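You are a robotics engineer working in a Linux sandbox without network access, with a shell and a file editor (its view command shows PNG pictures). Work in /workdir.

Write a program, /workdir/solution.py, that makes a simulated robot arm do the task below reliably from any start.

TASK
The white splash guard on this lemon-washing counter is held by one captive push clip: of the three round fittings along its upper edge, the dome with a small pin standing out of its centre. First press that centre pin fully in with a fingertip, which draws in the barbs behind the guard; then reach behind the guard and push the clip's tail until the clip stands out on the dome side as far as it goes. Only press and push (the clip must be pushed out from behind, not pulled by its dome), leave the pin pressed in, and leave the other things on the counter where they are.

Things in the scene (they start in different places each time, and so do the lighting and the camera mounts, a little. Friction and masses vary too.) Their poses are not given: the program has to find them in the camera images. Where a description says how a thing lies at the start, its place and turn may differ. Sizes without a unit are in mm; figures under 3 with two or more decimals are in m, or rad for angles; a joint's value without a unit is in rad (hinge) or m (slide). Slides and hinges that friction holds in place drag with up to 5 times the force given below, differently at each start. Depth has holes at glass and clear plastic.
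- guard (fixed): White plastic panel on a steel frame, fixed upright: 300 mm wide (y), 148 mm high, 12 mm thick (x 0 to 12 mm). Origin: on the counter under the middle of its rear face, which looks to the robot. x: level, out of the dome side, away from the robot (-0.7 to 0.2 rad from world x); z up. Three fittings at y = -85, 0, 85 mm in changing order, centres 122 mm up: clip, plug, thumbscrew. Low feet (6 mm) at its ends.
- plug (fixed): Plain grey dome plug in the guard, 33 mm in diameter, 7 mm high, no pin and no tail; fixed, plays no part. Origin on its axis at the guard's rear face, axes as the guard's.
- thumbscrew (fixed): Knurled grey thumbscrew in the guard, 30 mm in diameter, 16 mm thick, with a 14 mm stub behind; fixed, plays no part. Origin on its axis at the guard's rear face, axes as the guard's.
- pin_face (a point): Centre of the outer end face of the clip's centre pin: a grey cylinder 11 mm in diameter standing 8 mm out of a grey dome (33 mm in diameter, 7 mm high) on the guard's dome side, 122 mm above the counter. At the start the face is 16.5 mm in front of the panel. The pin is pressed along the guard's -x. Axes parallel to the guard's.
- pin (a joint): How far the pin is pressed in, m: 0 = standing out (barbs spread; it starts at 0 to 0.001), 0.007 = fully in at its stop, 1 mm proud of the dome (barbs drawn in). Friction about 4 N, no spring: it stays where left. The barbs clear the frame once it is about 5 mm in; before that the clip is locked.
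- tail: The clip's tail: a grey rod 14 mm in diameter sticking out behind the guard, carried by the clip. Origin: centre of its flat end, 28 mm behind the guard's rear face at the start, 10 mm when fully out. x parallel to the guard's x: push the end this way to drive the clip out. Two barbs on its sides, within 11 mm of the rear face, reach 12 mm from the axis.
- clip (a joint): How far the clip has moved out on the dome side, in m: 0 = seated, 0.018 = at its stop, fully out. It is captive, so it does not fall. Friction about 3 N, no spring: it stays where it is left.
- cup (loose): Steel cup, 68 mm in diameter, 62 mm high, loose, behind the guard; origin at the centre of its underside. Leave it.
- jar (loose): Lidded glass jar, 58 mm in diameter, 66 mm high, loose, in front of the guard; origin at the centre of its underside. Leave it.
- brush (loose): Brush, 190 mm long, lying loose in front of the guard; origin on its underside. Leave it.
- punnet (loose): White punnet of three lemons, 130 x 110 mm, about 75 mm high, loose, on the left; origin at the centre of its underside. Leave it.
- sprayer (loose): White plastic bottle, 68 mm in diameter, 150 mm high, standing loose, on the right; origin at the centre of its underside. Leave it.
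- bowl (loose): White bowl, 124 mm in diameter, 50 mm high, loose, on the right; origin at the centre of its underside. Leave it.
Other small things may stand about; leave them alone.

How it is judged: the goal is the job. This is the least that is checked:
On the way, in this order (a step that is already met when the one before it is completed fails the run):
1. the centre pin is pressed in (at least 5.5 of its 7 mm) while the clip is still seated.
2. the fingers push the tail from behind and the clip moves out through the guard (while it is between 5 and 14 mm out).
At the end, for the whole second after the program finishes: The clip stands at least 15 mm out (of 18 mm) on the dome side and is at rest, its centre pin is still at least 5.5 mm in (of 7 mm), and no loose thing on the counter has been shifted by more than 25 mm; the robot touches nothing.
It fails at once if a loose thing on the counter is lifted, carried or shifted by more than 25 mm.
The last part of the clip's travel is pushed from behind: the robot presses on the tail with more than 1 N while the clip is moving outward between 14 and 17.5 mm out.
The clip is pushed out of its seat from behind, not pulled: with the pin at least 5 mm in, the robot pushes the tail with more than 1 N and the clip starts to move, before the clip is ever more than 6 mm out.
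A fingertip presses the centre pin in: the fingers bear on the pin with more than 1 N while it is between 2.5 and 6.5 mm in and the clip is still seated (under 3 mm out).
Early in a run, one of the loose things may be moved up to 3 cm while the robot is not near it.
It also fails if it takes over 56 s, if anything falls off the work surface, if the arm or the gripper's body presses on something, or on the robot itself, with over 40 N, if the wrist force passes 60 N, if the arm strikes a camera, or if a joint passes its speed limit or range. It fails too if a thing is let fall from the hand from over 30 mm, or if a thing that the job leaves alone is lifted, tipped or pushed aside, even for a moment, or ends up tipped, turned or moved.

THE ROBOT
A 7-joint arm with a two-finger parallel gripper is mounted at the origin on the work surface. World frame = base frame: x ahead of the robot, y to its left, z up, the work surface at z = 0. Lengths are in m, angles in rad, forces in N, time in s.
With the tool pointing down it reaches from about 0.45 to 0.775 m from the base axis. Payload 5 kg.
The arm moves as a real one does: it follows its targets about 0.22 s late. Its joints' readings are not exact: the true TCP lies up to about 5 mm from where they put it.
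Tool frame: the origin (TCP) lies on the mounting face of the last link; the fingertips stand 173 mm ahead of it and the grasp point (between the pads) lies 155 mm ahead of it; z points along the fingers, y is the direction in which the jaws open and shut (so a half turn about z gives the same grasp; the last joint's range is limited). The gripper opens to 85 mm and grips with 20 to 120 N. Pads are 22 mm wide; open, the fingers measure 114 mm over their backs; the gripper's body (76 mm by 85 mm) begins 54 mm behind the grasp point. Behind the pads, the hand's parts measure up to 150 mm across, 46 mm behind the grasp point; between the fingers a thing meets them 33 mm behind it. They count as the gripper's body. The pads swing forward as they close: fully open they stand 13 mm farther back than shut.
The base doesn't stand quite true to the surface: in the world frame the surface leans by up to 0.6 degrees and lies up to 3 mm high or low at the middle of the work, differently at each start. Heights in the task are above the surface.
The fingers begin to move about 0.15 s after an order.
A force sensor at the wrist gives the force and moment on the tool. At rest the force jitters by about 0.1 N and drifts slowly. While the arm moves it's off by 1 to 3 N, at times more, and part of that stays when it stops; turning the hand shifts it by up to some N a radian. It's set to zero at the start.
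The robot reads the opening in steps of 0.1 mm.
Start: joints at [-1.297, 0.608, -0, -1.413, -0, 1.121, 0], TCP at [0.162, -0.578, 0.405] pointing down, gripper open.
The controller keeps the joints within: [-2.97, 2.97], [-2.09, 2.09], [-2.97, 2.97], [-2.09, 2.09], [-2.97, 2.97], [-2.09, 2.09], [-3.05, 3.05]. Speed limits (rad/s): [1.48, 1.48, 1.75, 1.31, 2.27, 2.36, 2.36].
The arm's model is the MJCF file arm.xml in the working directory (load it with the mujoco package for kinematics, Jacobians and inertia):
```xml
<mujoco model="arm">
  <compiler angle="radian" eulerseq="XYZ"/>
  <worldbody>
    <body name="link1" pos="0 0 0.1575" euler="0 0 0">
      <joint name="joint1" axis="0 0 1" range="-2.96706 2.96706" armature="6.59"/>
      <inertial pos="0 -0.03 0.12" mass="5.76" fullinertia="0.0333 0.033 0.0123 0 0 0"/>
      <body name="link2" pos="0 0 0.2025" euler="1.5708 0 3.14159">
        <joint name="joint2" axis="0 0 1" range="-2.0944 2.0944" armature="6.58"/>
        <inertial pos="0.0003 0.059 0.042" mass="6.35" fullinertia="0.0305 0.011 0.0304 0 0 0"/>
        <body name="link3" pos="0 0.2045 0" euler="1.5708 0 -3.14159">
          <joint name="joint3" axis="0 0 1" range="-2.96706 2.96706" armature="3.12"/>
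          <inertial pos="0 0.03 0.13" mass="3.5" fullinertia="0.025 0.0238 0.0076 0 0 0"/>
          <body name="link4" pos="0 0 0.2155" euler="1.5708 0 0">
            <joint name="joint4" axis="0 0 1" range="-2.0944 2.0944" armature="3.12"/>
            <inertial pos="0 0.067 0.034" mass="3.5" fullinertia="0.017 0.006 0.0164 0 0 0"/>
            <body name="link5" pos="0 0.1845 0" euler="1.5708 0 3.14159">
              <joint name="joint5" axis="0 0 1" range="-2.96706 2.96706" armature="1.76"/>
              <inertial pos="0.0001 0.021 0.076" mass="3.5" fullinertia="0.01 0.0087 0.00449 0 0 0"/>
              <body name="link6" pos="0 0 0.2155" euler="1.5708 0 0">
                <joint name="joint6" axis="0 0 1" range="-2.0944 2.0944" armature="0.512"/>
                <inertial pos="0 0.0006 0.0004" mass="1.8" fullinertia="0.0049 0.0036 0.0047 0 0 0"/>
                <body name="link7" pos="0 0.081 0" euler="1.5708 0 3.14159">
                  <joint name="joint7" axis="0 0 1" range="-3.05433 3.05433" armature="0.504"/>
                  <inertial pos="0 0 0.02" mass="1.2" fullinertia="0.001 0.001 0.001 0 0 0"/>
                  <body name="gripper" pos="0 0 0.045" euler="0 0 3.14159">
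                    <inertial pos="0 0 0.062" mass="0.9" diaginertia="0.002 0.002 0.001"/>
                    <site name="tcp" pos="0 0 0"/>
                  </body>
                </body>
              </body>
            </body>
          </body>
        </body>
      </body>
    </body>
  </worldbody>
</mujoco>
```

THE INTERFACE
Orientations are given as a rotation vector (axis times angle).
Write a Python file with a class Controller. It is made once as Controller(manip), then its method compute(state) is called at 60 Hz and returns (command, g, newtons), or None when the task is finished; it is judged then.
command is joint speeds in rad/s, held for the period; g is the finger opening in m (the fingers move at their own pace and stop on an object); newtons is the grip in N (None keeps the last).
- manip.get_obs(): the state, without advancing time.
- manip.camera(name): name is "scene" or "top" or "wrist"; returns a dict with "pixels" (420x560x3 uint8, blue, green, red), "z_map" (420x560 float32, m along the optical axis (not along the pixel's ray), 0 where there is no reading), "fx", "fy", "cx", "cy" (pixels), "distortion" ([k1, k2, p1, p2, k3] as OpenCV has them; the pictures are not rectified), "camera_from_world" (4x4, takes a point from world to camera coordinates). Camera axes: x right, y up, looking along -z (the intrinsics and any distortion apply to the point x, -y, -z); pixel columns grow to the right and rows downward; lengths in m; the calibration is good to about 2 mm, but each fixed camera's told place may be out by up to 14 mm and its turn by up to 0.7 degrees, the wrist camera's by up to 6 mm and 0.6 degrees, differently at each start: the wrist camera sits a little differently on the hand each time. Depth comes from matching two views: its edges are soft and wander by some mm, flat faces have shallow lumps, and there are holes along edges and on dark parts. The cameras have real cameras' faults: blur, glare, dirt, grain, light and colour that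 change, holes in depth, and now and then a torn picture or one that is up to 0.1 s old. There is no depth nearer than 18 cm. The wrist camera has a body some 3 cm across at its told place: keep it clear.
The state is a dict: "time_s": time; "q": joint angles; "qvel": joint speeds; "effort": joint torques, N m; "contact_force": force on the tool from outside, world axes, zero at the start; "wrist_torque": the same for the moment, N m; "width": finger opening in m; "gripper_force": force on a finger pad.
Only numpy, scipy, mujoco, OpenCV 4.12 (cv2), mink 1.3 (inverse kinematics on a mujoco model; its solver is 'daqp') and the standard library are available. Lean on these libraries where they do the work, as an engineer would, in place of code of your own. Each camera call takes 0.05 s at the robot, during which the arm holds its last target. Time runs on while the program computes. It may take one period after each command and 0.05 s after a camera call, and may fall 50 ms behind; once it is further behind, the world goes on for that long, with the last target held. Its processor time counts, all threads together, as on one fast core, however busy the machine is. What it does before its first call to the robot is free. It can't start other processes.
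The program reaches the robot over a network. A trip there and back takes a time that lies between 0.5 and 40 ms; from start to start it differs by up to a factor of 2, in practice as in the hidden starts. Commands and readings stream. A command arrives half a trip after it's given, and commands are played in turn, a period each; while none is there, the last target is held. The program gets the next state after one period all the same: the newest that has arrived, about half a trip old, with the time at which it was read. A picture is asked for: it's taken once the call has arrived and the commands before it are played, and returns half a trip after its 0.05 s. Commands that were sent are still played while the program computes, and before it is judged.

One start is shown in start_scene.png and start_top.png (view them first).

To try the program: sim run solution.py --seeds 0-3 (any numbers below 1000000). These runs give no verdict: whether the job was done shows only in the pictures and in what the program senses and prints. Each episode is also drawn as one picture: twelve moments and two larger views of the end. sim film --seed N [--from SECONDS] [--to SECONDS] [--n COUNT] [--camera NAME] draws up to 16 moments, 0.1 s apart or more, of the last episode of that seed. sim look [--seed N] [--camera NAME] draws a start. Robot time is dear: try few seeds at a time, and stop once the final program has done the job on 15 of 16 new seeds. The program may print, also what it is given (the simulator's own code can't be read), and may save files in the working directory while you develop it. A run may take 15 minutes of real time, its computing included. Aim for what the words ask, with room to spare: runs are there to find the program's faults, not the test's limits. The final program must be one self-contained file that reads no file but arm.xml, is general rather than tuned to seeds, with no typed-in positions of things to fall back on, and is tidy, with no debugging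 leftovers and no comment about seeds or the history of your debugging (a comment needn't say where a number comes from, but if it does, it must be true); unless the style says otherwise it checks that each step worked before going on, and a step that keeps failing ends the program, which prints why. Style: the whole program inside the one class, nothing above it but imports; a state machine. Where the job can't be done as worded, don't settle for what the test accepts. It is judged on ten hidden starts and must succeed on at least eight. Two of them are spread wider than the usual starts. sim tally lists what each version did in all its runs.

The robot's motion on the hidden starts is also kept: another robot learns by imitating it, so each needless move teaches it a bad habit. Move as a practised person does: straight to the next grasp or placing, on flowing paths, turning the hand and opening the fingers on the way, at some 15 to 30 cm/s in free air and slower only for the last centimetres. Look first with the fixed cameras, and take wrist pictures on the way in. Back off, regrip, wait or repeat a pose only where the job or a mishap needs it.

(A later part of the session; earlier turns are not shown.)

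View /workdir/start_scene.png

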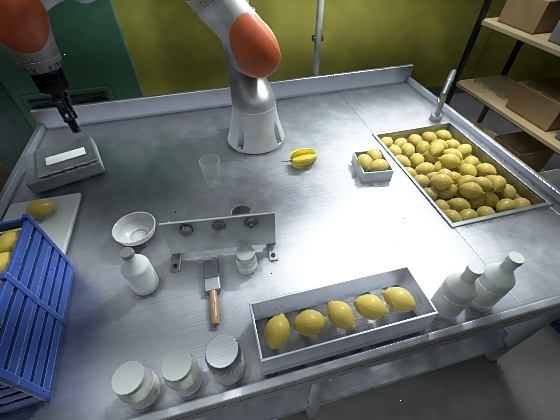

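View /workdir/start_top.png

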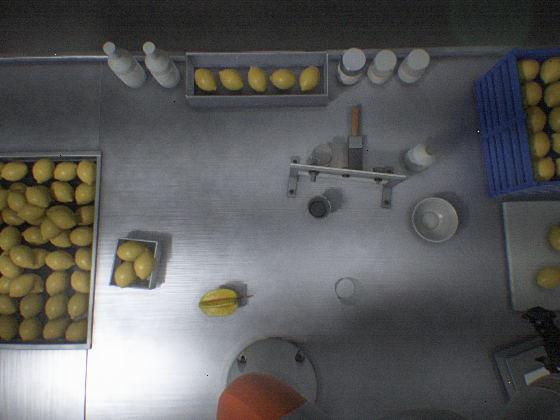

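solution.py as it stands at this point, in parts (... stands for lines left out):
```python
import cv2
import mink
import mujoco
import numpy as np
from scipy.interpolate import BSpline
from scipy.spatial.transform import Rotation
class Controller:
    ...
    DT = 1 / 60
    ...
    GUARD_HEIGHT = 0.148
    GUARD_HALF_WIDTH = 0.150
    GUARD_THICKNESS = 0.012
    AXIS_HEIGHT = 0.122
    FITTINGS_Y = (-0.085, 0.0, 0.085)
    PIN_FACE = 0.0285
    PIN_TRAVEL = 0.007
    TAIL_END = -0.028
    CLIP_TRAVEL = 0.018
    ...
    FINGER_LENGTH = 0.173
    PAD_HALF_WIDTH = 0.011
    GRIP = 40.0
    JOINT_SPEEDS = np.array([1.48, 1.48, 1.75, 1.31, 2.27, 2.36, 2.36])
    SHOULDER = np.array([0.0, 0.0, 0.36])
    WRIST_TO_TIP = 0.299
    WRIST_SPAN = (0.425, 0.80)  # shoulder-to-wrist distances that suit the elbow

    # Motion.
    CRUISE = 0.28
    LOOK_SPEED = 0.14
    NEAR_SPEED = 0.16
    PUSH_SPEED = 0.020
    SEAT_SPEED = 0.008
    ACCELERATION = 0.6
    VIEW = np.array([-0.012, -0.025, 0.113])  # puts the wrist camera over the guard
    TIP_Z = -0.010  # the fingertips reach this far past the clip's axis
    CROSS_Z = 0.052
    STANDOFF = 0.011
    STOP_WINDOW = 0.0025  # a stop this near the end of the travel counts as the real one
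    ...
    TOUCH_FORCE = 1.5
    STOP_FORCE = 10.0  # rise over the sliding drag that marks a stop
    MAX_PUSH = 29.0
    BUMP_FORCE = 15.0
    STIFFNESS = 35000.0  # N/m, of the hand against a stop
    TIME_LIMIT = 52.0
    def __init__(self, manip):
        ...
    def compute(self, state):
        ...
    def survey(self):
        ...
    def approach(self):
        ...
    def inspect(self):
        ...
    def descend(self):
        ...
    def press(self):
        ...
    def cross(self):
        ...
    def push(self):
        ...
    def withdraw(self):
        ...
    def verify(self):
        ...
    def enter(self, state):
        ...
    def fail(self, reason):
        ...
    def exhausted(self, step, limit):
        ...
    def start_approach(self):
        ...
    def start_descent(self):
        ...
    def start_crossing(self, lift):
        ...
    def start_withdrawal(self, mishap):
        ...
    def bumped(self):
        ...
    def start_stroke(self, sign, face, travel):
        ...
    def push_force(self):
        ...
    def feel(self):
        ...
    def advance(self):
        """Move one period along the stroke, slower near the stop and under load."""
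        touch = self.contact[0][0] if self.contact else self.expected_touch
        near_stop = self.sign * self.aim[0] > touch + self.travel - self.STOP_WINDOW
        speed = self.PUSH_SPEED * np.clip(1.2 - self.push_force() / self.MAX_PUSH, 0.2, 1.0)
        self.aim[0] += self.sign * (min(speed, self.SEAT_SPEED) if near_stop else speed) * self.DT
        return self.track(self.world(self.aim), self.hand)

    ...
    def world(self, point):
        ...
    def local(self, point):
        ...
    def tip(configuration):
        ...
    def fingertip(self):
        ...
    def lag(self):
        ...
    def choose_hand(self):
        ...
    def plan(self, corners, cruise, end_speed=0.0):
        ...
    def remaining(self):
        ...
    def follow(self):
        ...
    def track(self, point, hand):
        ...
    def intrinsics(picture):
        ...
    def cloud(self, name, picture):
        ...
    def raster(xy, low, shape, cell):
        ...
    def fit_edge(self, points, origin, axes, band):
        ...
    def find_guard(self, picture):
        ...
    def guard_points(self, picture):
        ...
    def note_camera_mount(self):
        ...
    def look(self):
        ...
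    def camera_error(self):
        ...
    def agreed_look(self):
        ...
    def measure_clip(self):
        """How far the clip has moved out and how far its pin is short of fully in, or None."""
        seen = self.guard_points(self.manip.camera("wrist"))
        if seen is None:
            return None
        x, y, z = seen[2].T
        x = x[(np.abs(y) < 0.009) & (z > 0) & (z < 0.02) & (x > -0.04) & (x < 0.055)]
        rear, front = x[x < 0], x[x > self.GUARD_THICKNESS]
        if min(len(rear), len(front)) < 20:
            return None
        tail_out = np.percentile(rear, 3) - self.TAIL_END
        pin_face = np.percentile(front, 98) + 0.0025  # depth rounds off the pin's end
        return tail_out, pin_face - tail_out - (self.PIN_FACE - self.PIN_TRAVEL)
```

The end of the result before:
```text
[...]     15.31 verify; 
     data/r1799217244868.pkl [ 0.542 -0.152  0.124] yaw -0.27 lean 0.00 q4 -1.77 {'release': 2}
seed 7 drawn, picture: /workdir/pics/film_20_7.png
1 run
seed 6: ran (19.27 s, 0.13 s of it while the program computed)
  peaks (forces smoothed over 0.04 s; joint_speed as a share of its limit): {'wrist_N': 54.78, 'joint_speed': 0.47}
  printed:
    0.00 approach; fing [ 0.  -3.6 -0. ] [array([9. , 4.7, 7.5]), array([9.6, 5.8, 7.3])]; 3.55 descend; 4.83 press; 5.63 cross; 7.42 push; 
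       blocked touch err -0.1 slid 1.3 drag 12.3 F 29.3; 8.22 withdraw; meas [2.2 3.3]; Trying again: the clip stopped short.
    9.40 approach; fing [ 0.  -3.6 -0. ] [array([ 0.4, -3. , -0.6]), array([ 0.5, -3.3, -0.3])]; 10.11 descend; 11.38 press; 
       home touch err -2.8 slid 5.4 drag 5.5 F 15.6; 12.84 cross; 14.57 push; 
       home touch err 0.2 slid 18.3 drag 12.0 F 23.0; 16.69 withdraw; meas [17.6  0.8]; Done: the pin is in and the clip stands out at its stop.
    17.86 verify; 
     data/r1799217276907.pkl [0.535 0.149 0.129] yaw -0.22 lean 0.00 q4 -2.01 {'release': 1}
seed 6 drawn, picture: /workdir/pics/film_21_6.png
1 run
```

```bash
cd /workdir; python - <<'E'
s=open('solution.py').read()
def rep(a,b):
    global s
    assert s.count(a)==1,a
    s=s.replace(a,b)
rep('''        return tail_out, pin_face - tail_out - (self.PIN_FACE - self.PIN_TRAVEL)
''','''        pin_out = pin_face - tail_out - (self.PIN_FACE - self.PIN_TRAVEL)
        is_clip = -0.004 < pin_out < self.PIN_TRAVEL + 0.004  # nothing else there is this long
        return (tail_out, pin_out) if is_clip else None
''')
rep('''slower near the stop and under load."""
        touch = self.contact[0][0] if self.contact else self.expected_touch
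        near_stop = self.sign * self.aim[0] > touch + self.travel - self.STOP_WINDOW
        speed = self.PUSH_SPEED * np.clip(1.2 - self.push_force() / self.MAX_PUSH, 0.2, 1.0)
        self.aim[0] += self.sign * (min(speed, self.SEAT_SPEED) if near_stop else speed) * self.DT
''','''slower under load and wherever a stop may be met."""
        touch = self.contact[0][0] if self.contact else self.expected_touch
        depth = self.sign * self.aim[0] - touch
        sliding = bool(self.contact) and self.contact[-1][0] - touch > 0.0015
        clear = depth < (self.travel - self.STOP_WINDOW if sliding else -0.001)
        speed = self.PUSH_SPEED * np.clip(1.2 - self.push_force() / self.MAX_PUSH, 0.2, 1.0)
        self.aim[0] += self.sign * (speed if clear else min(speed, self.SEAT_SPEED)) * self.DT
''')
rep("SEAT_SPEED = 0.008","SEAT_SPEED = 0.009")
rep("PUSH_SPEED = 0.020","PUSH_SPEED = 0.022")
open('solution.py','w').write(s)
E
for f in f2 f3; do (cat solution.py dev_tail.py; sed -n '/^D=Controller/,$p' $f.py) > t.py; mv t.py $f.py; done;  sim run f2.py --seeds 7; sim run f3.py --seeds 6; cat solution.py
```

```text
seed 7: ran (21.98 s, 0.12 s of it while the program computed)
  peaks (forces smoothed over 0.04 s; joint_speed as a share of its limit): {'wrist_N': 59.23, 'joint_speed': 0.39}
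  printed:
    0.00 approach; fing [0.  0.9 0. ] [array([3.3, 2.5, 2. ]), array([4.5, 2.9, 2.7])]; 2.73 descend; 3.98 press; 
       blocked touch err -9.7 slid 1.4 drag 15.0 F 29.0; 6.23 withdraw; meas None; 7.58 verify; meas None; meas None; meas None; Trying again: the pin stopped short.
    7.92 approach; fing [-0.   0.5  0. ] [array([ 1.4, 20.3,  0.6]), array([ 1.3, 20. ,  0.6])]; 8.52 descend; 9.97 press; 
       home touch err -1.4 slid 6.6 drag 4.0 F 14.1; 11.70 cross; 13.43 push; 14.70 withdraw; meas [ 9.2 -0.1]; Trying again: the clip stopped short.
    15.87 cross; 16.88 push; 
       blocked touch err 8.8 slid 9.9 drag 8.6 F 30.9; 19.38 withdraw; meas [18.  -0.3]; Done: the pin is in and the clip stands out at its stop.
    20.57 verify; 
     data/r1799217338224.pkl [ 0.548 -0.134  0.125] yaw -0.28 lean 0.00 q4 -1.77 {'release': 2}
seed 7 drawn, picture: /workdir/pics/film_22_7.png
1 run
seed 6: ran (20.0 s, 0.13 s of it while the program computed)
  peaks (forces smoothed over 0.04 s; joint_speed as a share of its limit): {'wrist_N': 43.58, 'joint_speed': 0.47}
  printed:
    0.00 approach; fing [ 0.  -3.6 -0. ] [array([9. , 4.7, 7.5]), array([9.6, 5.8, 7.3])]; 3.55 descend; 4.83 press; 5.70 cross; 7.47 push; 
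       blocked touch err -0.2 slid 1.3 drag 12.1 F 29.8; 8.48 withdraw; meas [2.3 4.3]; Trying again: the clip stopped short.
    9.65 approach; fing [ 0.  -3.6 -0. ] [array([ 0.4, -3. , -0.5]), array([ 0.4, -3.2, -0.2])]; 10.36 descend; 11.62 press; 
       home touch err -1.3 slid 6.8 drag 4.5 F 15.8; 13.39 cross; 15.12 push; 
       home touch err 0.1 slid 18.4 drag 12.0 F 22.7; 17.43 withdraw; meas [18.5 -0.2]; Done: the pin is in and the clip stands out at its stop.
    18.59 verify; 
     data/r1799217369111.pkl [0.535 0.149 0.129] yaw -0.22 lean 0.00 q4 -2.01 {'release': 1}
seed 6 drawn, picture: /workdir/pics/film_23_6.png
1 run
import cv2
import mink
import mujoco
import numpy as np
from scipy.interpolate import BSpline
from scipy.spatial.transform import Rotation


class Controller:
    """Releases the push clip of the splash guard with the side of the shut fingertips.

    States: survey -> approach -> inspect -> descend -> press -> cross -> push
    -> withdraw -> verify. Each state returns joint speeds or None to finish. A step that
    goes wrong leads to withdraw, and verify then takes up what is left.

    Places are given in the clip frame: origin on the clip's axis at the guard's
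    rear face, x out of the dome side, z up.
    """

    DT = 1 / 60

    # Guard and clip, m.
    GUARD_HEIGHT = 0.148
    GUARD_HALF_WIDTH = 0.150
    GUARD_THICKNESS = 0.012
    AXIS_HEIGHT = 0.122
    FITTINGS_Y = (-0.085, 0.0, 0.085)
    PIN_FACE = 0.0285
    PIN_TRAVEL = 0.007
    TAIL_END = -0.028
    CLIP_TRAVEL = 0.018

    # Hand and arm.
    FINGER_LENGTH = 0.173
    PAD_HALF_WIDTH = 0.011
    GRIP = 40.0
    JOINT_SPEEDS = np.array([1.48, 1.48, 1.75, 1.31, 2.27, 2.36, 2.36])
    SHOULDER = np.array([0.0, 0.0, 0.36])
    WRIST_TO_TIP = 0.299
    WRIST_SPAN = (0.425, 0.80)  # shoulder-to-wrist distances that suit the elbow

    # Motion.
    CRUISE = 0.28
    LOOK_SPEED = 0.14
    NEAR_SPEED = 0.16
    PUSH_SPEED = 0.022
    SEAT_SPEED = 0.009
    ACCELERATION = 0.6
    VIEW = np.array([-0.012, -0.025, 0.113])  # puts the wrist camera over the guard
    TIP_Z = -0.010  # the fingertips reach this far past the clip's axis
    CROSS_Z = 0.052
    STANDOFF = 0.011
    STOP_WINDOW = 0.0025  # a stop this near the end of the travel counts as the real one

    # Forces, N.
    TOUCH_FORCE = 1.5
    STOP_FORCE = 10.0  # rise over the sliding drag that marks a stop
    MAX_PUSH = 29.0
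    BUMP_FORCE = 15.0
    STIFFNESS = 35000.0  # N/m, of the hand against a stop

    TIME_LIMIT = 52.0

    def __init__(self, manip):
        self.manip = manip
        spec = mujoco.MjSpec.from_file("arm.xml")
        spec.body("gripper").add_site(name="tip", pos=[0, 0, self.FINGER_LENGTH])
        model = spec.compile()
        model.jnt_range[:] *= 0.99
        self.target = mink.Configuration(model)
        self.measured = mink.Configuration(model)
        self.tip_task = mink.FrameTask("tip", "site", position_cost=1.0, orientation_cost=0.1)
        self.elbow_task = mink.PostureTask(model, cost=[0, 0, 0.02, 0, 0, 0, 0])
        self.elbow_task.set_target(np.zeros(7))
        speeds = {f"joint{i + 1}": 0.8 * v for i, v in enumerate(self.JOINT_SPEEDS)}
        self.limits = [mink.ConfigurationLimit(model), mink.VelocityLimit(model, speeds)]

        self.state = self.survey
        self.obs = None
        self.rays = {}
        self.tries = {}
        self.origin = self.axes = self.hand = None
        self.speed = 0.0
        self.heading = np.zeros(3)
        self.force_zero = np.zeros(3)
        self.looks = []
        self.camera_from_tip = None
        self.no_depth = []
        self.pin_pressed = False
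        self.mishap = None

    def compute(self, state):
        if self.obs is None:
            self.target.update(state["q"])
        self.obs = state
        self.measured.update(state["q"])
        if state["time_s"] > self.TIME_LIMIT:
            return self.fail("out of time")
        speeds = self.state()
        return None if speeds is None else (speeds, 0.0, self.GRIP)

    # ------------------------------------------------------------------ states

    def survey(self):
        """Find the guard and the clip with the top camera."""
        if self.camera_from_tip is None:
            self.note_camera_mount()
        found = self.find_guard(self.manip.camera("top"))
        if found is None:
            if self.exhausted("survey", 8):
                return self.fail("the top camera does not show the guard")
            return np.zeros(7)
        self.middle, self.origin, self.axes = found
        return self.start_approach()

    def approach(self):
        """Fly to the clip, taking wrist pictures over the last centimetres."""
        if self.look_marks and self.remaining() < self.look_marks[0]:
            self.look_marks.pop(0)
            self.look()
        if self.remaining() > 0:
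            return self.follow()
        return self.enter(self.inspect)

    def inspect(self):
        """Go on as soon as two wrist pictures agree on where the clip is."""
        seen = self.agreed_look()
        if seen is not None and abs(self.local(seen[0])[1]) < 0.04:
            self.origin = seen[0] - self.camera_error()
            self.axes = Rotation.from_euler("z", seen[1]).as_matrix()
            return self.start_descent()
        if self.exhausted("inspect", 20):
            return self.fail("the wrist camera cannot make out the clip")
        if seen is not None:
            self.origin = seen[0]
            return self.start_approach()
        self.speed = 0.0
        if self.tries["inspect"] == 5:  # the clip may be out of view: look from the guard's middle
            self.origin = self.middle
            return self.start_approach()
        self.look()
        return np.zeros(7)

    def descend(self):
        """Come down in front of the pin."""
        if self.bumped():
            return self.start_withdrawal("the fingers met something on the way to the pin")
        if self.remaining() > 0:
            return self.follow()
        self.start_stroke(-1, self.PIN_FACE, self.PIN_TRAVEL)
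        return self.enter(self.press)

    def press(self):
        """Press the pin to its stop."""
        outcome = self.feel()
        if outcome is None:
            return self.advance()
        if outcome == "missed":
            return self.start_withdrawal("the fingers missed the pin")
        # A pin that was pressed before has less than its full travel left.
        first_press, self.pin_pressed = not self.pin_pressed, True
        if outcome == "blocked" and first_press:
            return self.start_withdrawal("the pin stopped short")
        if outcome == "home":
            # The pin's stop gives the guard's place along x better than a camera does.
            at_stop = self.PIN_FACE - self.PIN_TRAVEL + self.PAD_HALF_WIDTH - self.push_force() / self.STIFFNESS
            self.origin = self.origin + (self.fingertip()[0] - at_stop) * self.axes[:, 0]
        x = self.fingertip()[0] + self.PIN_TRAVEL
        return self.start_crossing([[x, 0, self.TIP_Z], [x, 0, 0.02], [x, 0, self.CROSS_Z]])

    def cross(self):
        """Arc over the guard to behind the tail."""
        if self.covered > self.remaining() and self.bumped():
            return self.start_withdrawal("the fingers met something on the way to the tail")
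        if self.remaining() > 0:
            return self.follow()
        self.start_stroke(1, self.TAIL_END, self.CLIP_TRAVEL)
        return self.enter(self.push)

    def push(self):
        """Push the tail until the clip is at its stop."""
        outcome = self.feel()
        if outcome is None:
            return self.advance()
        short = self.TAIL_END + self.CLIP_TRAVEL - self.PAD_HALF_WIDTH - self.fingertip()[0]
        if outcome == "missed":
            return self.start_withdrawal("the fingers missed the tail")
        if outcome == "blocked" and short > 0.002:
            return self.start_withdrawal("the clip stopped short")
        return self.start_withdrawal(None)

    def withdraw(self):
        """Lift clear of the guard, to where the wrist camera sees the clip."""
        if self.remaining() > 0 or self.lag() > 0.01:
            return self.follow()
        return self.enter(self.verify)

    def verify(self):
        """Check the clip in a wrist picture; finish, or take up the step that is left."""
        ends = self.measure_clip()
        tail_out, pin_out = ends or (0.0, self.PIN_TRAVEL)
        if self.mishap is None and tail_out > self.CLIP_TRAVEL - 0.004 and pin_out < self.PIN_TRAVEL / 2:
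            print("Done: the pin is in and the clip stands out at its stop.")
            return None
        if (ends is None or self.mishap is None) and not self.exhausted("verify", 4):
            return np.zeros(7)
        self.tries.pop("verify", None)
        if self.mishap is None and (ends is None or tail_out > self.CLIP_TRAVEL - 0.004):
            return self.fail("both stops were felt, but the pictures do not confirm the result")
        reason = self.mishap or "the clip is not fully out"
        if self.exhausted("release", 3):
            return self.fail(reason)
        print(f"Trying again: {reason}.")
        if tail_out < 0.005:
            return self.start_approach()
        return self.start_crossing([])

    # ------------------------------------------------------------- transitions

    def enter(self, state):
        self.state = state
        return state()

    def fail(self, reason):
        print(f"Stopped in state '{self.state.__name__}': {reason}.")
        return None

    def exhausted(self, step, limit):
        """Count a failed try of a step and tell whether it was the last one allowed."""
        self.tries[step] = self.tries.get(step, 0) + 1
        return self.tries[step] >= limit

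    def start_approach(self):
        self.hand = self.choose_hand()
        self.looks = []
        self.look_marks = [0.045, 0.004]
        self.plan([self.VIEW], self.CRUISE, self.LOOK_SPEED)
        return self.enter(self.approach)

    def start_descent(self):
        self.hand = self.choose_hand()
        self.force_zero = self.obs["contact_force"].copy()
        x = self.PIN_FACE + self.PAD_HALF_WIDTH + self.STANDOFF + 0.002
        self.plan([[x, 0, self.VIEW[2] - 0.02], [x, 0, 0.03], [x, 0, self.TIP_Z], [x - 0.003, 0, self.TIP_Z]],
                  self.NEAR_SPEED, self.PUSH_SPEED)
        return self.enter(self.descend)

    def start_crossing(self, lift):
        """Head for behind the tail, by way of the corners in lift."""
        x = self.TAIL_END - self.PAD_HALF_WIDTH - self.STANDOFF
        self.plan([*lift, [x, 0, self.CROSS_Z], [x, 0, 0.02], [x, 0, self.TIP_Z], [x + 0.003, 0, self.TIP_Z]],
                  self.NEAR_SPEED, self.PUSH_SPEED)
        return self.enter(self.cross)

    def start_withdrawal(self, mishap):
        """Back off the clip and rise; mishap says what went wrong, None if nothing did."""
        self.mishap = mishap
        self.speed = 0.0
        x, y, z = self.fingertip()
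        x += 0.01 * np.sign(x)
        self.plan([[x, y, z], [x, y, z + 0.03], [x, y, self.VIEW[2] - 0.03],
                   [min(x, self.VIEW[0]), y, self.VIEW[2] - 0.015]], self.NEAR_SPEED)
        return self.enter(self.withdraw)

    # ------------------------------------------------------------------- touch

    def bumped(self):
        return np.linalg.norm(self.obs["contact_force"] - self.force_zero) > self.BUMP_FORCE

    def start_stroke(self, sign, face, travel):
        """Set up a push along sign * x on a face that should give way by travel."""
        self.sign, self.travel = sign, travel
        self.expected_touch = sign * face - self.PAD_HALF_WIDTH
        self.aim = self.local(self.tip(self.target)[0])
        self.speed = 0.0
        self.free_forces = []
        self.contact = []  # (progress, force) since the fingers touched

    def push_force(self):
        return -self.sign * (self.obs["contact_force"] - self.force_zero) @ self.axes[:, 0]

    def feel(self):
        """None while the stroke goes on, then how it ended.

        "home": a stop after the full travel; "blocked": a stop before that; "missed": no stop.
        """
        if len(self.free_forces) < 12:
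            self.free_forces.append(self.obs["contact_force"])
            self.force_zero = np.median(self.free_forces, axis=0)
        force = self.push_force()
        progress = self.sign * self.fingertip()[0]
        if force < self.TOUCH_FORCE:
            self.contact = []
        else:
            self.contact.append((progress, force))
            drag = np.median([f for _, f in self.contact])
            slid = progress - self.contact[0][0]
            if slid > self.travel - self.STOP_WINDOW and force > min(drag + self.STOP_FORCE, self.MAX_PUSH):
                return "home"
            if force > self.MAX_PUSH:
                return "blocked"
        return "missed" if progress > self.expected_touch + self.travel + 0.011 else None

    def advance(self):
        """Move one period along the stroke, slower under load and wherever a stop may be met."""
        touch = self.contact[0][0] if self.contact else self.expected_touch
        depth = self.sign * self.aim[0] - touch
        sliding = bool(self.contact) and self.contact[-1][0] - touch > 0.0015
        clear = depth < (self.travel - self.STOP_WINDOW if sliding else -0.001)
        speed = self.PUSH_SPEED * np.clip(1.2 - self.push_force() / self.MAX_PUSH, 0.2, 1.0)
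        self.aim[0] += self.sign * (speed if clear else min(speed, self.SEAT_SPEED)) * self.DT
        return self.track(self.world(self.aim), self.hand)

    # ------------------------------------------------------------------ motion

    def world(self, point):
        return self.origin + np.asarray(point) @ self.axes.T

    def local(self, point):
        return (point - self.origin) @ self.axes

    @staticmethod
    def tip(configuration):
        pose = configuration.get_transform_frame_to_world("tip", "site")
        return pose.translation(), pose.rotation().as_matrix()

    def fingertip(self):
        """Where the fingertips are now, in the clip frame."""
        return self.local(self.tip(self.measured)[0])

    def lag(self):
        return np.linalg.norm(self.tip(self.target)[0] - self.tip(self.measured)[0])

    def choose_hand(self):
        """Hand pointing down with the pads' sides square to the clip.

        It leans along the guard only as far as the elbow's range demands.
        """
        ends = self.world([[-0.055, 0, self.TIP_Z], [0.055, 0, self.TIP_Z]])
        options = []
        for lean in np.linspace(-0.3, 0.3, 25):
            hand = self.axes @ Rotation.from_euler("x", np.pi + lean).as_matrix()
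            span = np.linalg.norm(ends - self.WRIST_TO_TIP * hand[:, 2] - self.SHOULDER, axis=1)
            excess = max(self.WRIST_SPAN[0] - span.min(), span.max() - self.WRIST_SPAN[1], 0)
            options.append((excess + 0.01 * abs(lean), hand))
        return min(options, key=lambda option: option[0])[1]

    def plan(self, corners, cruise, end_speed=0.0):
        """Lay a spline from the present target, rounding the corners (clip frame)."""
        start, self.turn_from = self.tip(self.target)
        lead = [start + 0.15 * self.speed * self.heading] if self.speed > 0 else []
        points = np.vstack([start, *lead, self.world(corners)])
        k = min(2, len(points) - 1)
        knots = np.r_[np.zeros(k), np.linspace(0, 1, len(points) - k + 1), np.ones(k)]
        self.path = BSpline(knots, points, k)(np.linspace(0, 1, 200))
        steps = np.diff(self.path, axis=0)
        self.arc = np.r_[0, np.cumsum(np.linalg.norm(steps, axis=1) + 1e-9)]
        tangent = np.gradient(self.path, self.arc, axis=0)
        bend = np.linalg.norm(np.gradient(tangent, self.arc, axis=0), axis=1)
        limit = np.minimum(cruise**2, self.ACCELERATION / (bend + 1e-6))
        limit[-1] = end_speed**2
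        limit = np.maximum(limit, 0.005**2)
        ramp = 2 * self.ACCELERATION * self.arc
        self.speed_limit = np.sqrt(np.minimum.accumulate((limit + ramp)[::-1])[::-1] - ramp)
        self.heading = tangent[-1]
        self.turn = Rotation.from_matrix(self.hand @ self.turn_from.T).as_rotvec()
        self.covered = 0.0

    def remaining(self):
        return self.arc[-1] - self.covered

    def follow(self):
        """Move one period along the planned path, turning the hand on the way."""
        self.speed = min(self.speed + self.ACCELERATION * self.DT,
                         np.interp(self.covered, self.arc, self.speed_limit))
        self.covered = min(self.covered + self.speed * self.DT, self.arc[-1])
        point = np.array([np.interp(self.covered, self.arc, column) for column in self.path.T])
        share = min(self.covered / (0.85 * self.arc[-1]), 1.0)
        turn = Rotation.from_rotvec(self.turn * share**2 * (3 - 2 * share))
        return self.track(point, turn.as_matrix() @ self.turn_from)

    def track(self, point, hand):
        self.tip_task.set_target(mink.SE3.from_rotation_and_translation(mink.SO3.from_matrix(hand), point))
        speeds = mink.solve_ik(self.target, [self.tip_task, self.elbow_task], self.DT, "daqp",
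                               damping=1e-6, limits=self.limits)
        self.target.integrate_inplace(speeds, self.DT)
        return speeds

    # -------------------------------------------------------------- perception

    @staticmethod
    def intrinsics(picture):
        return np.array([[picture["fx"], 0, picture["cx"]], [0, picture["fy"], picture["cy"]], [0, 0, 1]])

    def cloud(self, name, picture):
        """World points of all pixels that have depth."""
        depth = picture["z_map"].ravel()
        if name not in self.rays:
            rows, columns = np.indices(picture["z_map"].shape, dtype=np.float32)
            pixels = np.stack([columns, rows], axis=-1).reshape(-1, 1, 2)
            xy = cv2.undistortPoints(pixels, self.intrinsics(picture), np.asarray(picture["distortion"]))[:, 0]
            self.rays[name] = np.c_[xy[:, 0], -xy[:, 1], -np.ones(len(xy))]
        pose = np.linalg.inv(picture["camera_from_world"])
        seen = depth > 0
        return (self.rays[name][seen] * depth[seen, None]) @ pose[:3, :3].T + pose[:3, 3]

    @staticmethod
    def raster(xy, low, shape, cell):
        """Plan-view grid that is 1 where there are points."""
        index = np.floor((xy - low) / cell).astype(int)
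        index = index[np.all((index >= 0) & (index < shape), axis=1)]
        grid = np.zeros(shape, np.float32)
        grid[index[:, 0], index[:, 1]] = 1
        return grid

    def fit_edge(self, points, origin, axes, band):
        """Move a frame onto the guard's rear face, given points on its upper edge."""
        for half in (band, 0.014, 0.010):
            local = (points - origin) @ axes
            near = local[np.abs(local[:, 0] - self.GUARD_THICKNESS / 2) < half]
            if len(near) < 60 or np.ptp(near[:, 1]) < 0.1:
                return None
            slope, offset = np.polyfit(near[:, 1], near[:, 0], 1)
            origin = origin + (offset - self.GUARD_THICKNESS / 2) * axes[:, 0]
            axes = axes @ Rotation.from_euler("z", -np.arctan(slope)).as_matrix()
        return origin, axes

    def find_guard(self, picture):
        """Rough places of the guard's middle and of the clip, and the guard's axes."""
        cell, low, shape = 0.005, np.array([0.2, -0.6]), (140, 240)
        points = self.cloud("top", picture)
        points = points[np.all((points[:, :2] > low) & (points[:, :2] < low + cell * np.array(shape)), axis=1)]
        if len(points) < 5000:
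            return None
        counter = points[::10]
        plane = np.array([0, 0, np.median(counter[:, 2])])
        for tolerance in (0.02, 0.008, 0.006):
            terms = np.c_[counter[:, :2], np.ones(len(counter))]
            flat = np.abs(terms @ plane - counter[:, 2]) < tolerance
            plane = np.linalg.lstsq(terms[flat], counter[flat, 2], rcond=None)[0]
        points[:, 2] -= points[:, :2] @ plane[:2] + plane[2]
        high = points[(points[:, 2] > 0.095) & (points[:, 2] < self.GUARD_HEIGHT + 0.02)]

        # The guard is a thin bar of the right length with nothing as high beside it.
        grid = self.raster(high[:, :2], low, shape, cell)
        offsets = np.moveaxis(np.mgrid[-37:38, -37:38], 0, -1) * cell
        best = (-np.inf,)
        for yaw in np.arange(-1.3, 0.9, 0.04):
            axes = Rotation.from_euler("z", yaw).as_matrix()
            x, y = np.moveaxis(np.abs(offsets @ axes[:2, :2]), -1, 0)
            bar = (x < 0.009) & (y < self.GUARD_HALF_WIDTH)
            kernel = np.where(bar, 1.0, -0.3 * ((x < 0.05) & (y < 0.175))) / bar.sum()
            _, score, _, (j, i) = cv2.minMaxLoc(cv2.filter2D(grid, -1, kernel, borderType=cv2.BORDER_CONSTANT))
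            if score > best[0]:
                best = (score, np.r_[low + (np.array([i, j]) + 0.5) * cell, self.AXIS_HEIGHT], axes)
        score, middle, axes = best
        local = (high - middle) @ axes
        on_edge = (np.abs(local[:, 1]) < self.GUARD_HALF_WIDTH) & (high[:, 2] > self.GUARD_HEIGHT - 0.012)
        fit = self.fit_edge(high[on_edge], middle, axes, 0.025) if score > 0.35 else None
        if fit is None:
            return None
        middle, axes = fit

        # The clip is the fitting with most behind the guard.
        x, y, _ = ((high - middle) @ axes).T
        behind = np.clip(-x - 0.012, 0, 0.012) * (x > -0.04)
        tails = np.array([behind[np.abs(y - slot) < 0.016].sum() for slot in self.FITTINGS_Y])
        second, first = np.sort(tails)[1:]
        if first < 2 * second + 0.01 and self.tries.get("survey", 0) < 3:
            return None
        return middle, middle + self.FITTINGS_Y[tails.argmax()] * axes[:, 1], axes

    def guard_points(self, picture):
        """Frame on the guard's rear face near the clip, and the fittings' points in it."""
        points = self.cloud("wrist", picture)
        points = points[np.abs(points[:, 2] - self.origin[2] - 0.01) < 0.04]
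        local = self.local(points)
        along = (points - self.middle) @ self.axes[:, 1]
        points = points[(np.abs(local[:, 0]) < 0.075) & (np.abs(along) < self.GUARD_HALF_WIDTH)]
        if len(points) < 1000:
            return None
        top = np.median(points[points[:, 2] > np.percentile(points[:, 2], 90) - 0.005, 2])
        fit = self.fit_edge(points[points[:, 2] > top - 0.005], self.origin, self.axes, 0.05)
        if fit is None:
            return None
        origin, axes = fit
        local = (points - origin) @ axes
        crest = (np.abs(local[:, 0] - self.GUARD_THICKNESS / 2) < 0.003) & (np.abs(local[:, 1]) < 0.05)
        if crest.sum() < 50:
            return None
        origin[2] = np.median(points[crest, 2]) - (self.GUARD_HEIGHT - self.AXIS_HEIGHT)
        local = (points - origin) @ axes
        return origin, axes, local[local[:, 2] > -0.004]

    def note_camera_mount(self):
        """Read the wrist camera's told place on the hand while the arm is still."""
        pose = self.measured.get_transform_frame_to_world("tip", "site").as_matrix()
        self.camera_from_tip = (self.manip.camera("wrist")["camera_from_world"] @ pose)[:3]

    def look(self):
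        """Take a wrist picture and note the clip's frame, if its outline is found."""
        picture = self.manip.camera("wrist")
        self.last_picture = picture
        self.no_depth.append(picture["z_map"] == 0)
        seen = self.guard_points(picture)
        if seen is None:
            return
        origin, axes, local = seen
        cell, low, shape = 0.001, np.array([-0.032, -0.22]), (64, 440)
        grid = cv2.morphologyEx(self.raster(local[:, :2], low, shape, cell), cv2.MORPH_CLOSE, np.ones((2, 2)))
        x = low[0] + cell * (np.arange(shape[0])[:, None] + 0.5)
        y = cell * np.abs(np.arange(-22, 23))
        tail = (x > self.TAIL_END) & (x < -0.012) & (y < 0.007)
        pin = (x > 0.021) & (x < self.PIN_FACE) & (y < 0.0055)
        outline = tail | pin
        judged = (x < -0.012) | (x > 0.021)
        kernel = (np.where(outline, 1.0, -0.6) * judged / outline.sum()).astype(np.float32)
        match = cv2.matchTemplate(grid, kernel, cv2.TM_CCORR)[0]
        peak = match.argmax()
        if match[peak] < 0.35:
            return
        crown = np.flatnonzero(match > 0.75 * match[peak])
        place = low[1] + cell * (np.average(crown, weights=match[crown] - 0.75 * match[peak]) + 22.5)
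        self.looks.append((origin + place * axes[:, 1], np.arctan2(axes[1, 0], axes[0, 0])))

    def camera_error(self):
        """Sideways offset (world) from where the fingertips are to where the wrist camera shows them.

        The fingers are too near to have depth, so their outline is a hole in every depth picture.
        """
        picture = self.last_picture
        view = np.diag([1, -1, -1]) @ self.camera_from_tip
        outline = np.zeros(picture["z_map"].shape, np.uint8)
        for half_y, end in ((0.007, 0.0), (0.0135, -0.013)):
            box = np.array([[x, y, z] for x in (-self.PAD_HALF_WIDTH, self.PAD_HALF_WIDTH)
                            for y in (-half_y, half_y) for z in (end, -0.05)])
            pixels = cv2.projectPoints(box @ view[:, :3].T + view[:, 3], np.zeros(3), np.zeros(3),
                                       self.intrinsics(picture), np.asarray(picture["distortion"]))[0]
            cv2.fillConvexPoly(outline, cv2.convexHull(np.round(pixels * 16).astype(np.int32)), 1, shift=4)
        top = np.flatnonzero(outline.any(axis=1))[0]
        middle = int(np.flatnonzero(outline[top + 1]).mean())
        reach = 28
        rows, columns = slice(top - 12, top + 32), slice(middle - 40, middle + 60)
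        hole = np.all(self.no_depth, axis=0).astype(np.float32)
        window = hole[rows.start - reach:rows.stop + reach, columns.start - reach:columns.stop + reach]
        match = cv2.matchTemplate(window, outline[rows, columns].astype(np.float32), cv2.TM_CCOEFF_NORMED)
        _, score, _, (column, _) = cv2.minMaxLoc(match)
        if score < 0.7:
            return np.zeros(3)
        return picture["camera_from_world"][0, :3] * (column - reach) / picture["fx"] * view[2, 3]

    def agreed_look(self):
        """The clip's origin and yaw, if the newest picture agrees with an earlier one.

        One picture alone may be torn or old.
        """
        agreed = [look for look in self.looks if np.linalg.norm(look[0] - self.looks[-1][0]) < 0.003]
        if len(agreed) < 2:
            return None
        return tuple(np.mean(values, axis=0) for values in zip(*agreed))

    def measure_clip(self):
        """How far the clip has moved out and how far its pin is short of fully in, or None."""
        seen = self.guard_points(self.manip.camera("wrist"))
        if seen is None:
            return None
        x, y, z = seen[2].T
        x = x[(np.abs(y) < 0.009) & (z > 0) & (z < 0.02) & (x > -0.04) & (x < 0.055)]
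        rear, front = x[x < 0], x[x > self.GUARD_THICKNESS]
        if min(len(rear), len(front)) < 20:
            return None
        tail_out = np.percentile(rear, 3) - self.TAIL_END
        pin_face = np.percentile(front, 98) + 0.0025  # depth rounds off the pin's end
        pin_out = pin_face - tail_out - (self.PIN_FACE - self.PIN_TRAVEL)
        is_clip = -0.004 < pin_out < self.PIN_TRAVEL + 0.004  # nothing else there is this long
        return (tail_out, pin_out) if is_clip else None
```

```bash
cd /workdir; python - <<'E'
import pickle,numpy as np
D=pickle.load(open('data/r1799217338224.pkl','rb'))
for t0,t1 in((5,7.5),(11,12.5),(18,20.5)): print(t0,max(np.linalg.norm(l[1]['contact_force']) for l in D['log'] if t0<l[1]['time_s']<t1))
s=open('solution.py').read()
a='''        touch = self.contact[0][0] if self.contact else self.expected_touch
        depth = self.sign * self.aim[0] - touch
        sliding = bool(self.contact) and self.contact[-1][0] - touch > 0.0015
        clear = depth < (self.travel - self.STOP_WINDOW if sliding else -0.001)
'''
b='''        if self.contact and self.contact[-1][0] - self.contact[0][0] > 0.0015:
            clear_to = min(self.contact[0][0], self.expected_touch) + self.travel - self.STOP_WINDOW
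        else:
            clear_to = -np.inf if self.contact else self.expected_touch - 0.001
        clear = self.sign * self.aim[0] < clear_to
'''
assert a in s
open('solution.py','w').write(s.replace(a,b))
E
(cat solution.py dev_tail.py; sed -n '/^D=Controller/,$p' f2.py) > t.py; mv t.py f2.py; sim run f2.py --seeds 7 | grep -E 'peaks|Done|Stopped'; cat solution.py dev_tail.py > dev.py; sim run dev.py --seeds 100-103
```

```text
5 39.31252324207034
11 25.28282275287447
18 62.34995130672646
  peaks (forces smoothed over 0.04 s; joint_speed as a share of its limit): {'wrist_N': 44.68, 'joint_speed': 0.39}
       blocked touch err 8.8 slid 9.8 drag 8.6 F 29.6; 19.73 withdraw; meas [18.5 -0.2]; Done: the pin is in and the clip stands out at its stop.
seed 100: ran (12.69 s, 0.1 s of it while the program computed)
  peaks (forces smoothed over 0.04 s; joint_speed as a share of its limit): {'wrist_N': 27.91, 'joint_speed': 0.4}
  printed:
    0.00 approach; fing [0. 0. 0.] [array([-7.9, 12.8,  0.5]), array([-8.4, 14. ,  0.7])]; 3.45 descend; 4.72 press; 
       home touch err 0.2 slid 6.5 drag 4.1 F 14.7; 6.27 cross; 8.00 push; 
       home touch err 0.1 slid 18.3 drag 7.3 F 17.4; 10.13 withdraw; meas [19.1 -0.8]; Done: the pin is in and the clip stands out at its stop.
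    11.28 verify; 
     data/r1799217444165.pkl [0.656 0.049 0.123] yaw -0.87 lean 0.00 q4 -1.80 {}
seed 101: ran (12.15 s, 0.11 s of it while the program computed)
  peaks (forces smoothed over 0.04 s; joint_speed as a share of its limit): {'wrist_N': 27.3, 'joint_speed': 0.48}
  printed:
    0.00 approach; fing [ 0.  -0.9 -0. ] [array([0.6, 0.4, 0. ]), array([1.3, 1. , 0.1])]; 3.12 descend; 4.41 press; 
       home touch err 1.8 slid 7.0 drag 4.4 F 15.0; 5.84 cross; 7.58 push; 
       home touch err 0.0 slid 18.2 drag 2.9 F 13.9; 9.59 withdraw; meas [18.3  0.1]; Done: the pin is in and the clip stands out at its stop.
    10.74 verify; 
     data/r1799217442670.pkl [0.47  0.043 0.122] yaw -0.41 lean 0.00 q4 -2.04 {}
seed 102: ran (12.76 s, 0.1 s of it while the program computed)
  peaks (forces smoothed over 0.04 s; joint_speed as a share of its limit): {'wrist_N': 37.17, 'joint_speed': 0.4}
  printed:
    0.00 approach; fing [0.  0.9 0. ] [array([ -0.6, -14.7,  -7.2]), array([ -0.1, -14.2,  -7. ])]; 2.91 descend; 4.17 press; 
       home touch err -3.3 slid 7.0 drag 4.2 F 14.8; 6.19 cross; 7.92 push; 
       home touch err -0.0 slid 18.4 drag 12.0 F 22.9; 10.21 withdraw; meas [18.2 -0.1]; Done: the pin is in and the clip stands out at its stop.
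    11.36 verify; 
     data/r1799217444525.pkl [ 0.525 -0.067  0.115] yaw -0.38 lean 0.00 q4 -1.87 {}
seed 103: ran (12.57 s, 0.1 s of it while the program computed)
  peaks (forces smoothed over 0.04 s; joint_speed as a share of its limit): {'wrist_N': 39.25, 'joint_speed': 0.46}
  printed:
    0.00 approach; fing [ 0.  -3.2 -0. ] [array([  3.3, -27.2,  -2.5]), array([  3.9, -26.6,  -2.2])]; 3.22 descend; 4.50 press; 
       home touch err 0.9 slid 6.3 drag 4.1 F 15.4; 5.97 cross; 7.70 push; 
       home touch err 0.0 slid 18.4 drag 12.1 F 23.0; 10.00 withdraw; meas [18.1  0.3]; Done: the pin is in and the clip stands out at its stop.
    11.17 verify; 
     data/r1799217445093.pkl [0.499 0.039 0.12 ] yaw -0.13 lean 0.00 q4 -1.99 {}
seed 100 drawn, picture: /workdir/pics/film_28_100.png
seed 101 drawn, picture: /workdir/pics/film_28_101.png
seed 102 drawn, picture: /workdir/pics/film_28_102.png
seed 103 drawn, picture: /workdir/pics/film_28_103.png
4 run
```

```bash
cd /workdir; sim run solution.py --seeds 104-109; sim run solution.py --seeds 110-115; python - <<'E'
import cv2,glob,numpy as np
ims=[]
for s in range(100,116):
    im=cv2.imread(sorted(glob.glob('pics/film_*_%d.png'%s))[-1])[675:,:600][40:300,60:600]
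    im=(255*(im/255.)**.7).astype(np.uint8);cv2.putText(im,str(s),(5,20),0,.7,(0,255,255),2);ims.append(im)
cv2.imwrite('a.png',np.vstack([np.hstack(ims[i:i+4]) for i in range(0,16,4)]))
E
```

View /workdir/a.png

```text
seed 104: ran (11.99 s, 0.17 s of it while the program computed)
  peaks (forces smoothed over 0.04 s; joint_speed as a share of its limit): {'wrist_N': 36.42, 'joint_speed': 0.39}
  printed:
    Done: the pin is in and the clip stands out at its stop.
seed 105: ran (13.51 s, 0.12 s of it while the program computed)
  peaks (forces smoothed over 0.04 s; joint_speed as a share of its limit): {'wrist_N': 34.74, 'joint_speed': 0.49}
  printed:
    Done: the pin is in and the clip stands out at its stop.
seed 106: ran (12.46 s, 0.09 s of it while the program computed)
  peaks (forces smoothed over 0.04 s; joint_speed as a share of its limit): {'wrist_N': 35.74, 'joint_speed': 0.4}
  printed:
    Done: the pin is in and the clip stands out at its stop.
seed 107: ran (12.47 s, 0.09 s of it while the program computed)
  peaks (forces smoothed over 0.04 s; joint_speed as a share of its limit): {'wrist_N': 36.75, 'joint_speed': 0.38}
  printed:
    Done: the pin is in and the clip stands out at its stop.
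seed 108: ran (11.95 s, 0.19 s of it while the program computed)
  peaks (forces smoothed over 0.04 s; joint_speed as a share of its limit): {'wrist_N': 38.1, 'joint_speed': 0.41}
  printed:
    Done: the pin is in and the clip stands out at its stop.
seed 109: ran (13.07 s, 0.08 s of it while the program computed)
  peaks (forces smoothed over 0.04 s; joint_speed as a share of its limit): {'wrist_N': 36.35, 'joint_speed': 0.46}
  printed:
    Done: the pin is in and the clip stands out at its stop.
seed 104 drawn, picture: /workdir/pics/film_34_104.png
seed 105 drawn, picture: /workdir/pics/film_34_105.png
seed 106 drawn, picture: /workdir/pics/film_34_106.png
seed 107 drawn, picture: /workdir/pics/film_34_107.png
seed 108 drawn, picture: /workdir/pics/film_34_108.png
seed 109 drawn, picture: /workdir/pics/film_34_109.png
6 run
seed 110: ran (11.76 s, 0.11 s of it while the program computed)
  peaks (forces smoothed over 0.04 s; joint_speed as a share of its limit): {'wrist_N': 39.41, 'joint_speed': 0.4}
  printed:
    Done: the pin is in and the clip stands out at its stop.
seed 111: ran (12.55 s, 0.08 s of it while the program computed)
  peaks (forces smoothed over 0.04 s; joint_speed as a share of its limit): {'wrist_N': 28.59, 'joint_speed': 0.39}
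  printed:
    Done: the pin is in and the clip stands out at its stop.
seed 112: ran (13.84 s, 0.17 s of it while the program computed)
  peaks (forces smoothed over 0.04 s; joint_speed as a share of its limit): {'wrist_N': 33.31, 'joint_speed': 0.47}
  printed:
    Done: the pin is in and the clip stands out at its stop.
seed 113: ran (13.99 s, 0.12 s of it while the program computed)
  peaks (forces smoothed over 0.04 s; joint_speed as a share of its limit): {'wrist_N': 31.44, 'joint_speed': 0.46}
  printed:
    Done: the pin is in and the clip stands out at its stop.
seed 114: ran (12.56 s, 0.11 s of it while the program computed)
  peaks (forces smoothed over 0.04 s; joint_speed as a share of its limit): {'wrist_N': 35.74, 'joint_speed': 0.42}
  printed:
    Done: the pin is in and the clip stands out at its stop.
seed 115: ran (12.81 s, 0.07 s of it while the program computed)
  peaks (forces smoothed over 0.04 s; joint_speed as a share of its limit): {'wrist_N': 32.23, 'joint_speed': 0.5}
  printed:
    Done: the pin is in and the clip stands out at its stop.
seed 110 drawn, picture: /workdir/pics/film_40_110.png
seed 111 drawn, picture: /workdir/pics/film_40_111.png
seed 112 drawn, picture: /workdir/pics/film_40_112.png
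seed 113 drawn, picture: /workdir/pics/film_40_113.png
seed 114 drawn, picture: /workdir/pics/film_40_114.png
seed 115 drawn, picture: /workdir/pics/film_40_115.png
6 run
```

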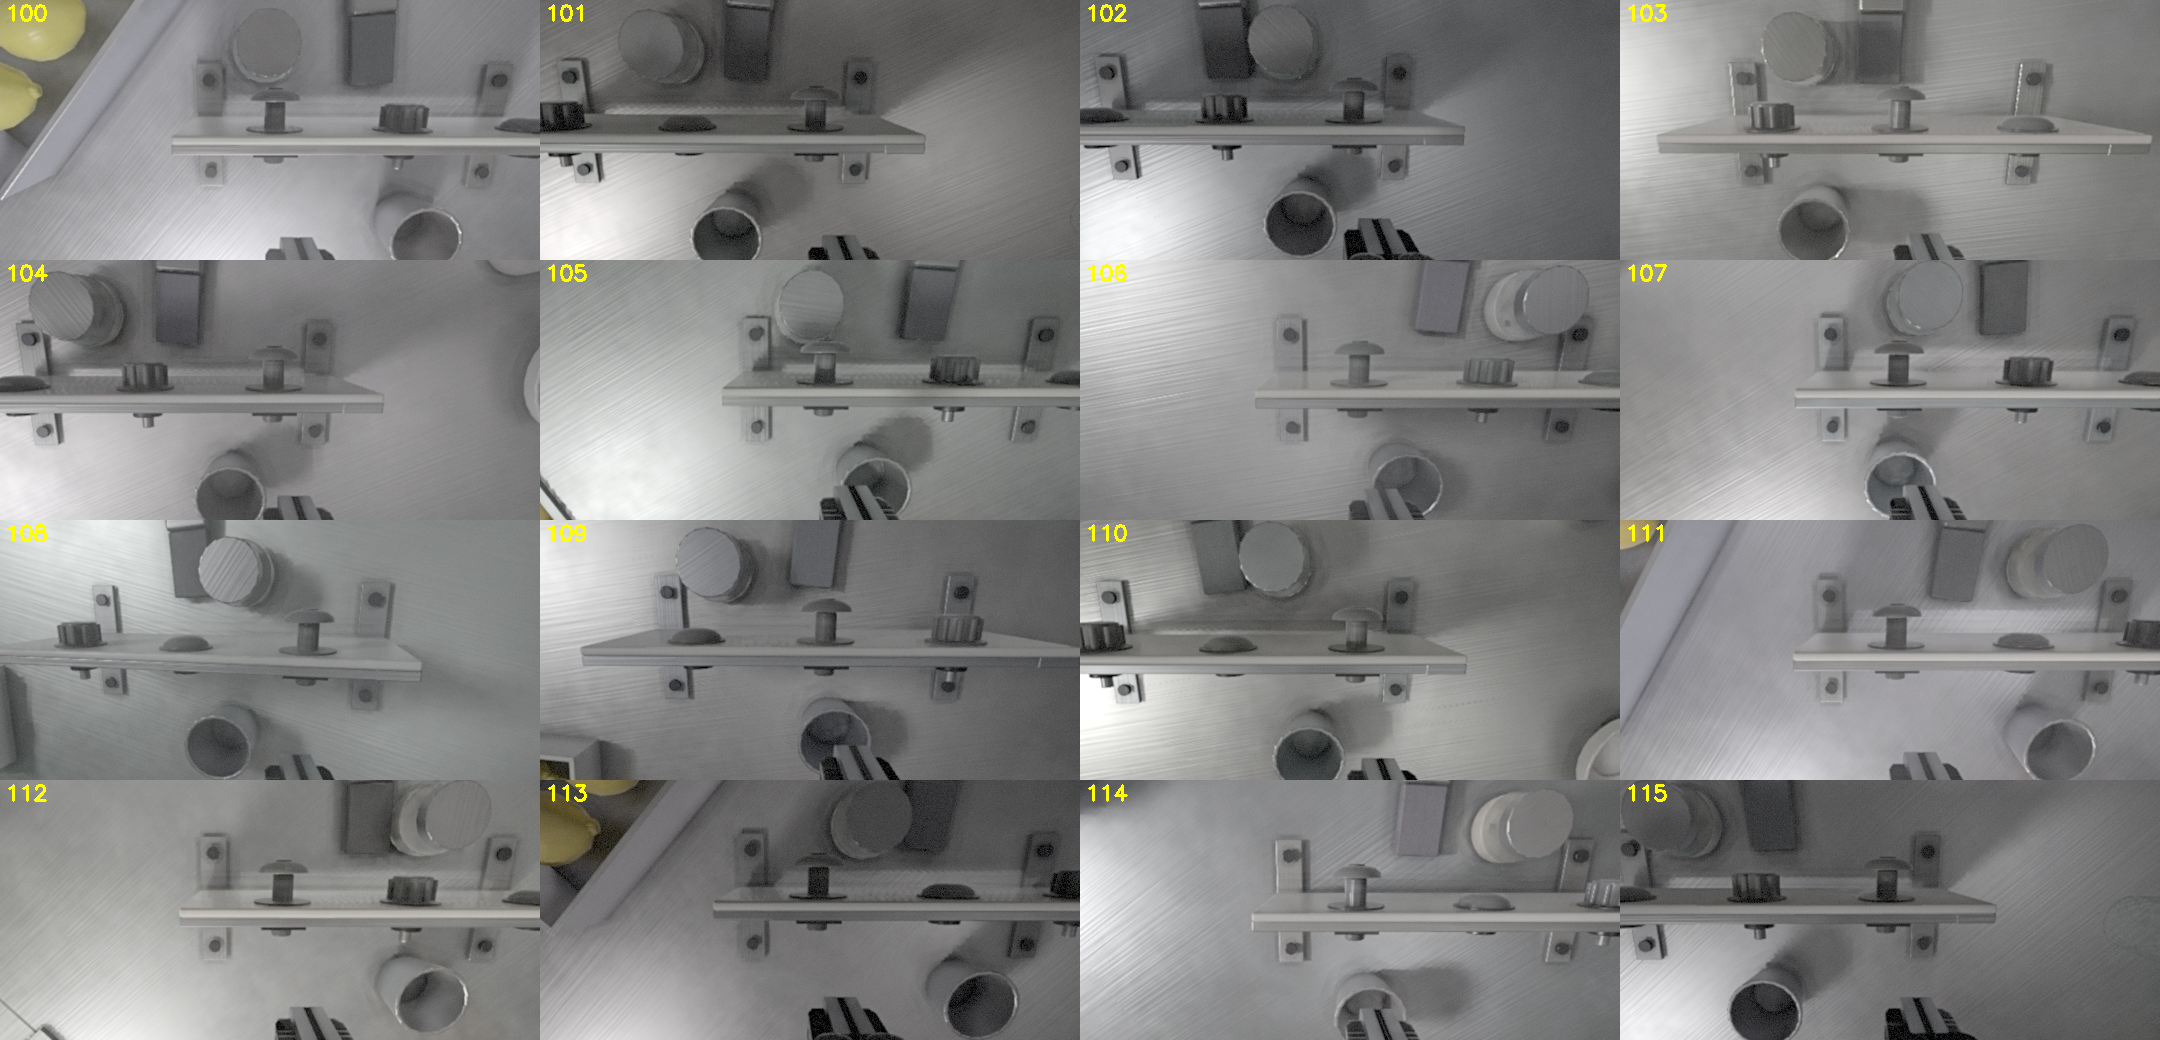

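```bash
cd /workdir; sim tally; mkdir -p /tmp/scratch; mv data a.png b.png an.py dev*.py f[123].py kin.py off.py om.py probe*.py top.py v*.py /tmp/scratch; rm -rf __pycache__; ls; grep -n -i -E 'dbg|seed' solution.py
```

```text
version 1, probe.py: 6 runs, on seeds 0-5; peak wrist force 0 N, highest fall 0 mm, largest shift of a thing to be left alone 0 mm
version 2, probe2.py: 3 runs, on seeds 0-2; peak wrist force 3 N, highest fall 0 mm, largest shift of a thing to be left alone 0 mm
version 3, dev.py: 3 runs, on seeds 0-2; peak wrist force 42 N, highest fall 0 mm, largest shift of a thing to be left alone 0 mm
version 4, dev.py: 6 runs, on seeds 3-8; peak wrist force 34 N, highest fall 0 mm, largest shift of a thing to be left alone 0 mm
version 5, f1.py: 1 runs, on seeds 4; peak wrist force 29 N, highest fall 0 mm, largest shift of a thing to be left alone 0 mm
version 6, f2.py: 1 runs, on seeds 7; peak wrist force 43 N, highest fall 0 mm, largest shift of a thing to be left alone 0 mm
version 7, f3.py: 1 runs, on seeds 6; peak wrist force 55 N, highest fall 0 mm, largest shift of a thing to be left alone 0 mm
version 8, f2.py: 1 runs, on seeds 7; peak wrist force 59 N, highest fall 0 mm, largest shift of a thing to be left alone 0 mm
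version 9, f3.py: 1 runs, on seeds 6; peak wrist force 44 N, highest fall 0 mm, largest shift of a thing to be left alone 0 mm
version 10, f2.py: 1 runs, on seeds 7; peak wrist force 45 N, highest fall 0 mm, largest shift of a thing to be left alone 0 mm
version 11, dev.py: 4 runs, on seeds 100-103; peak wrist force 39 N, highest fall 0 mm, largest shift of a thing to be left alone 0 mm
version 12, solution.py as it stands: 12 runs, on seeds 104-115; peak wrist force 39 N, highest fall 0 mm, largest shift of a thing to be left alone 0 mm
arm.xml
pics
solution.py
start_scene.png
start_top.png
```

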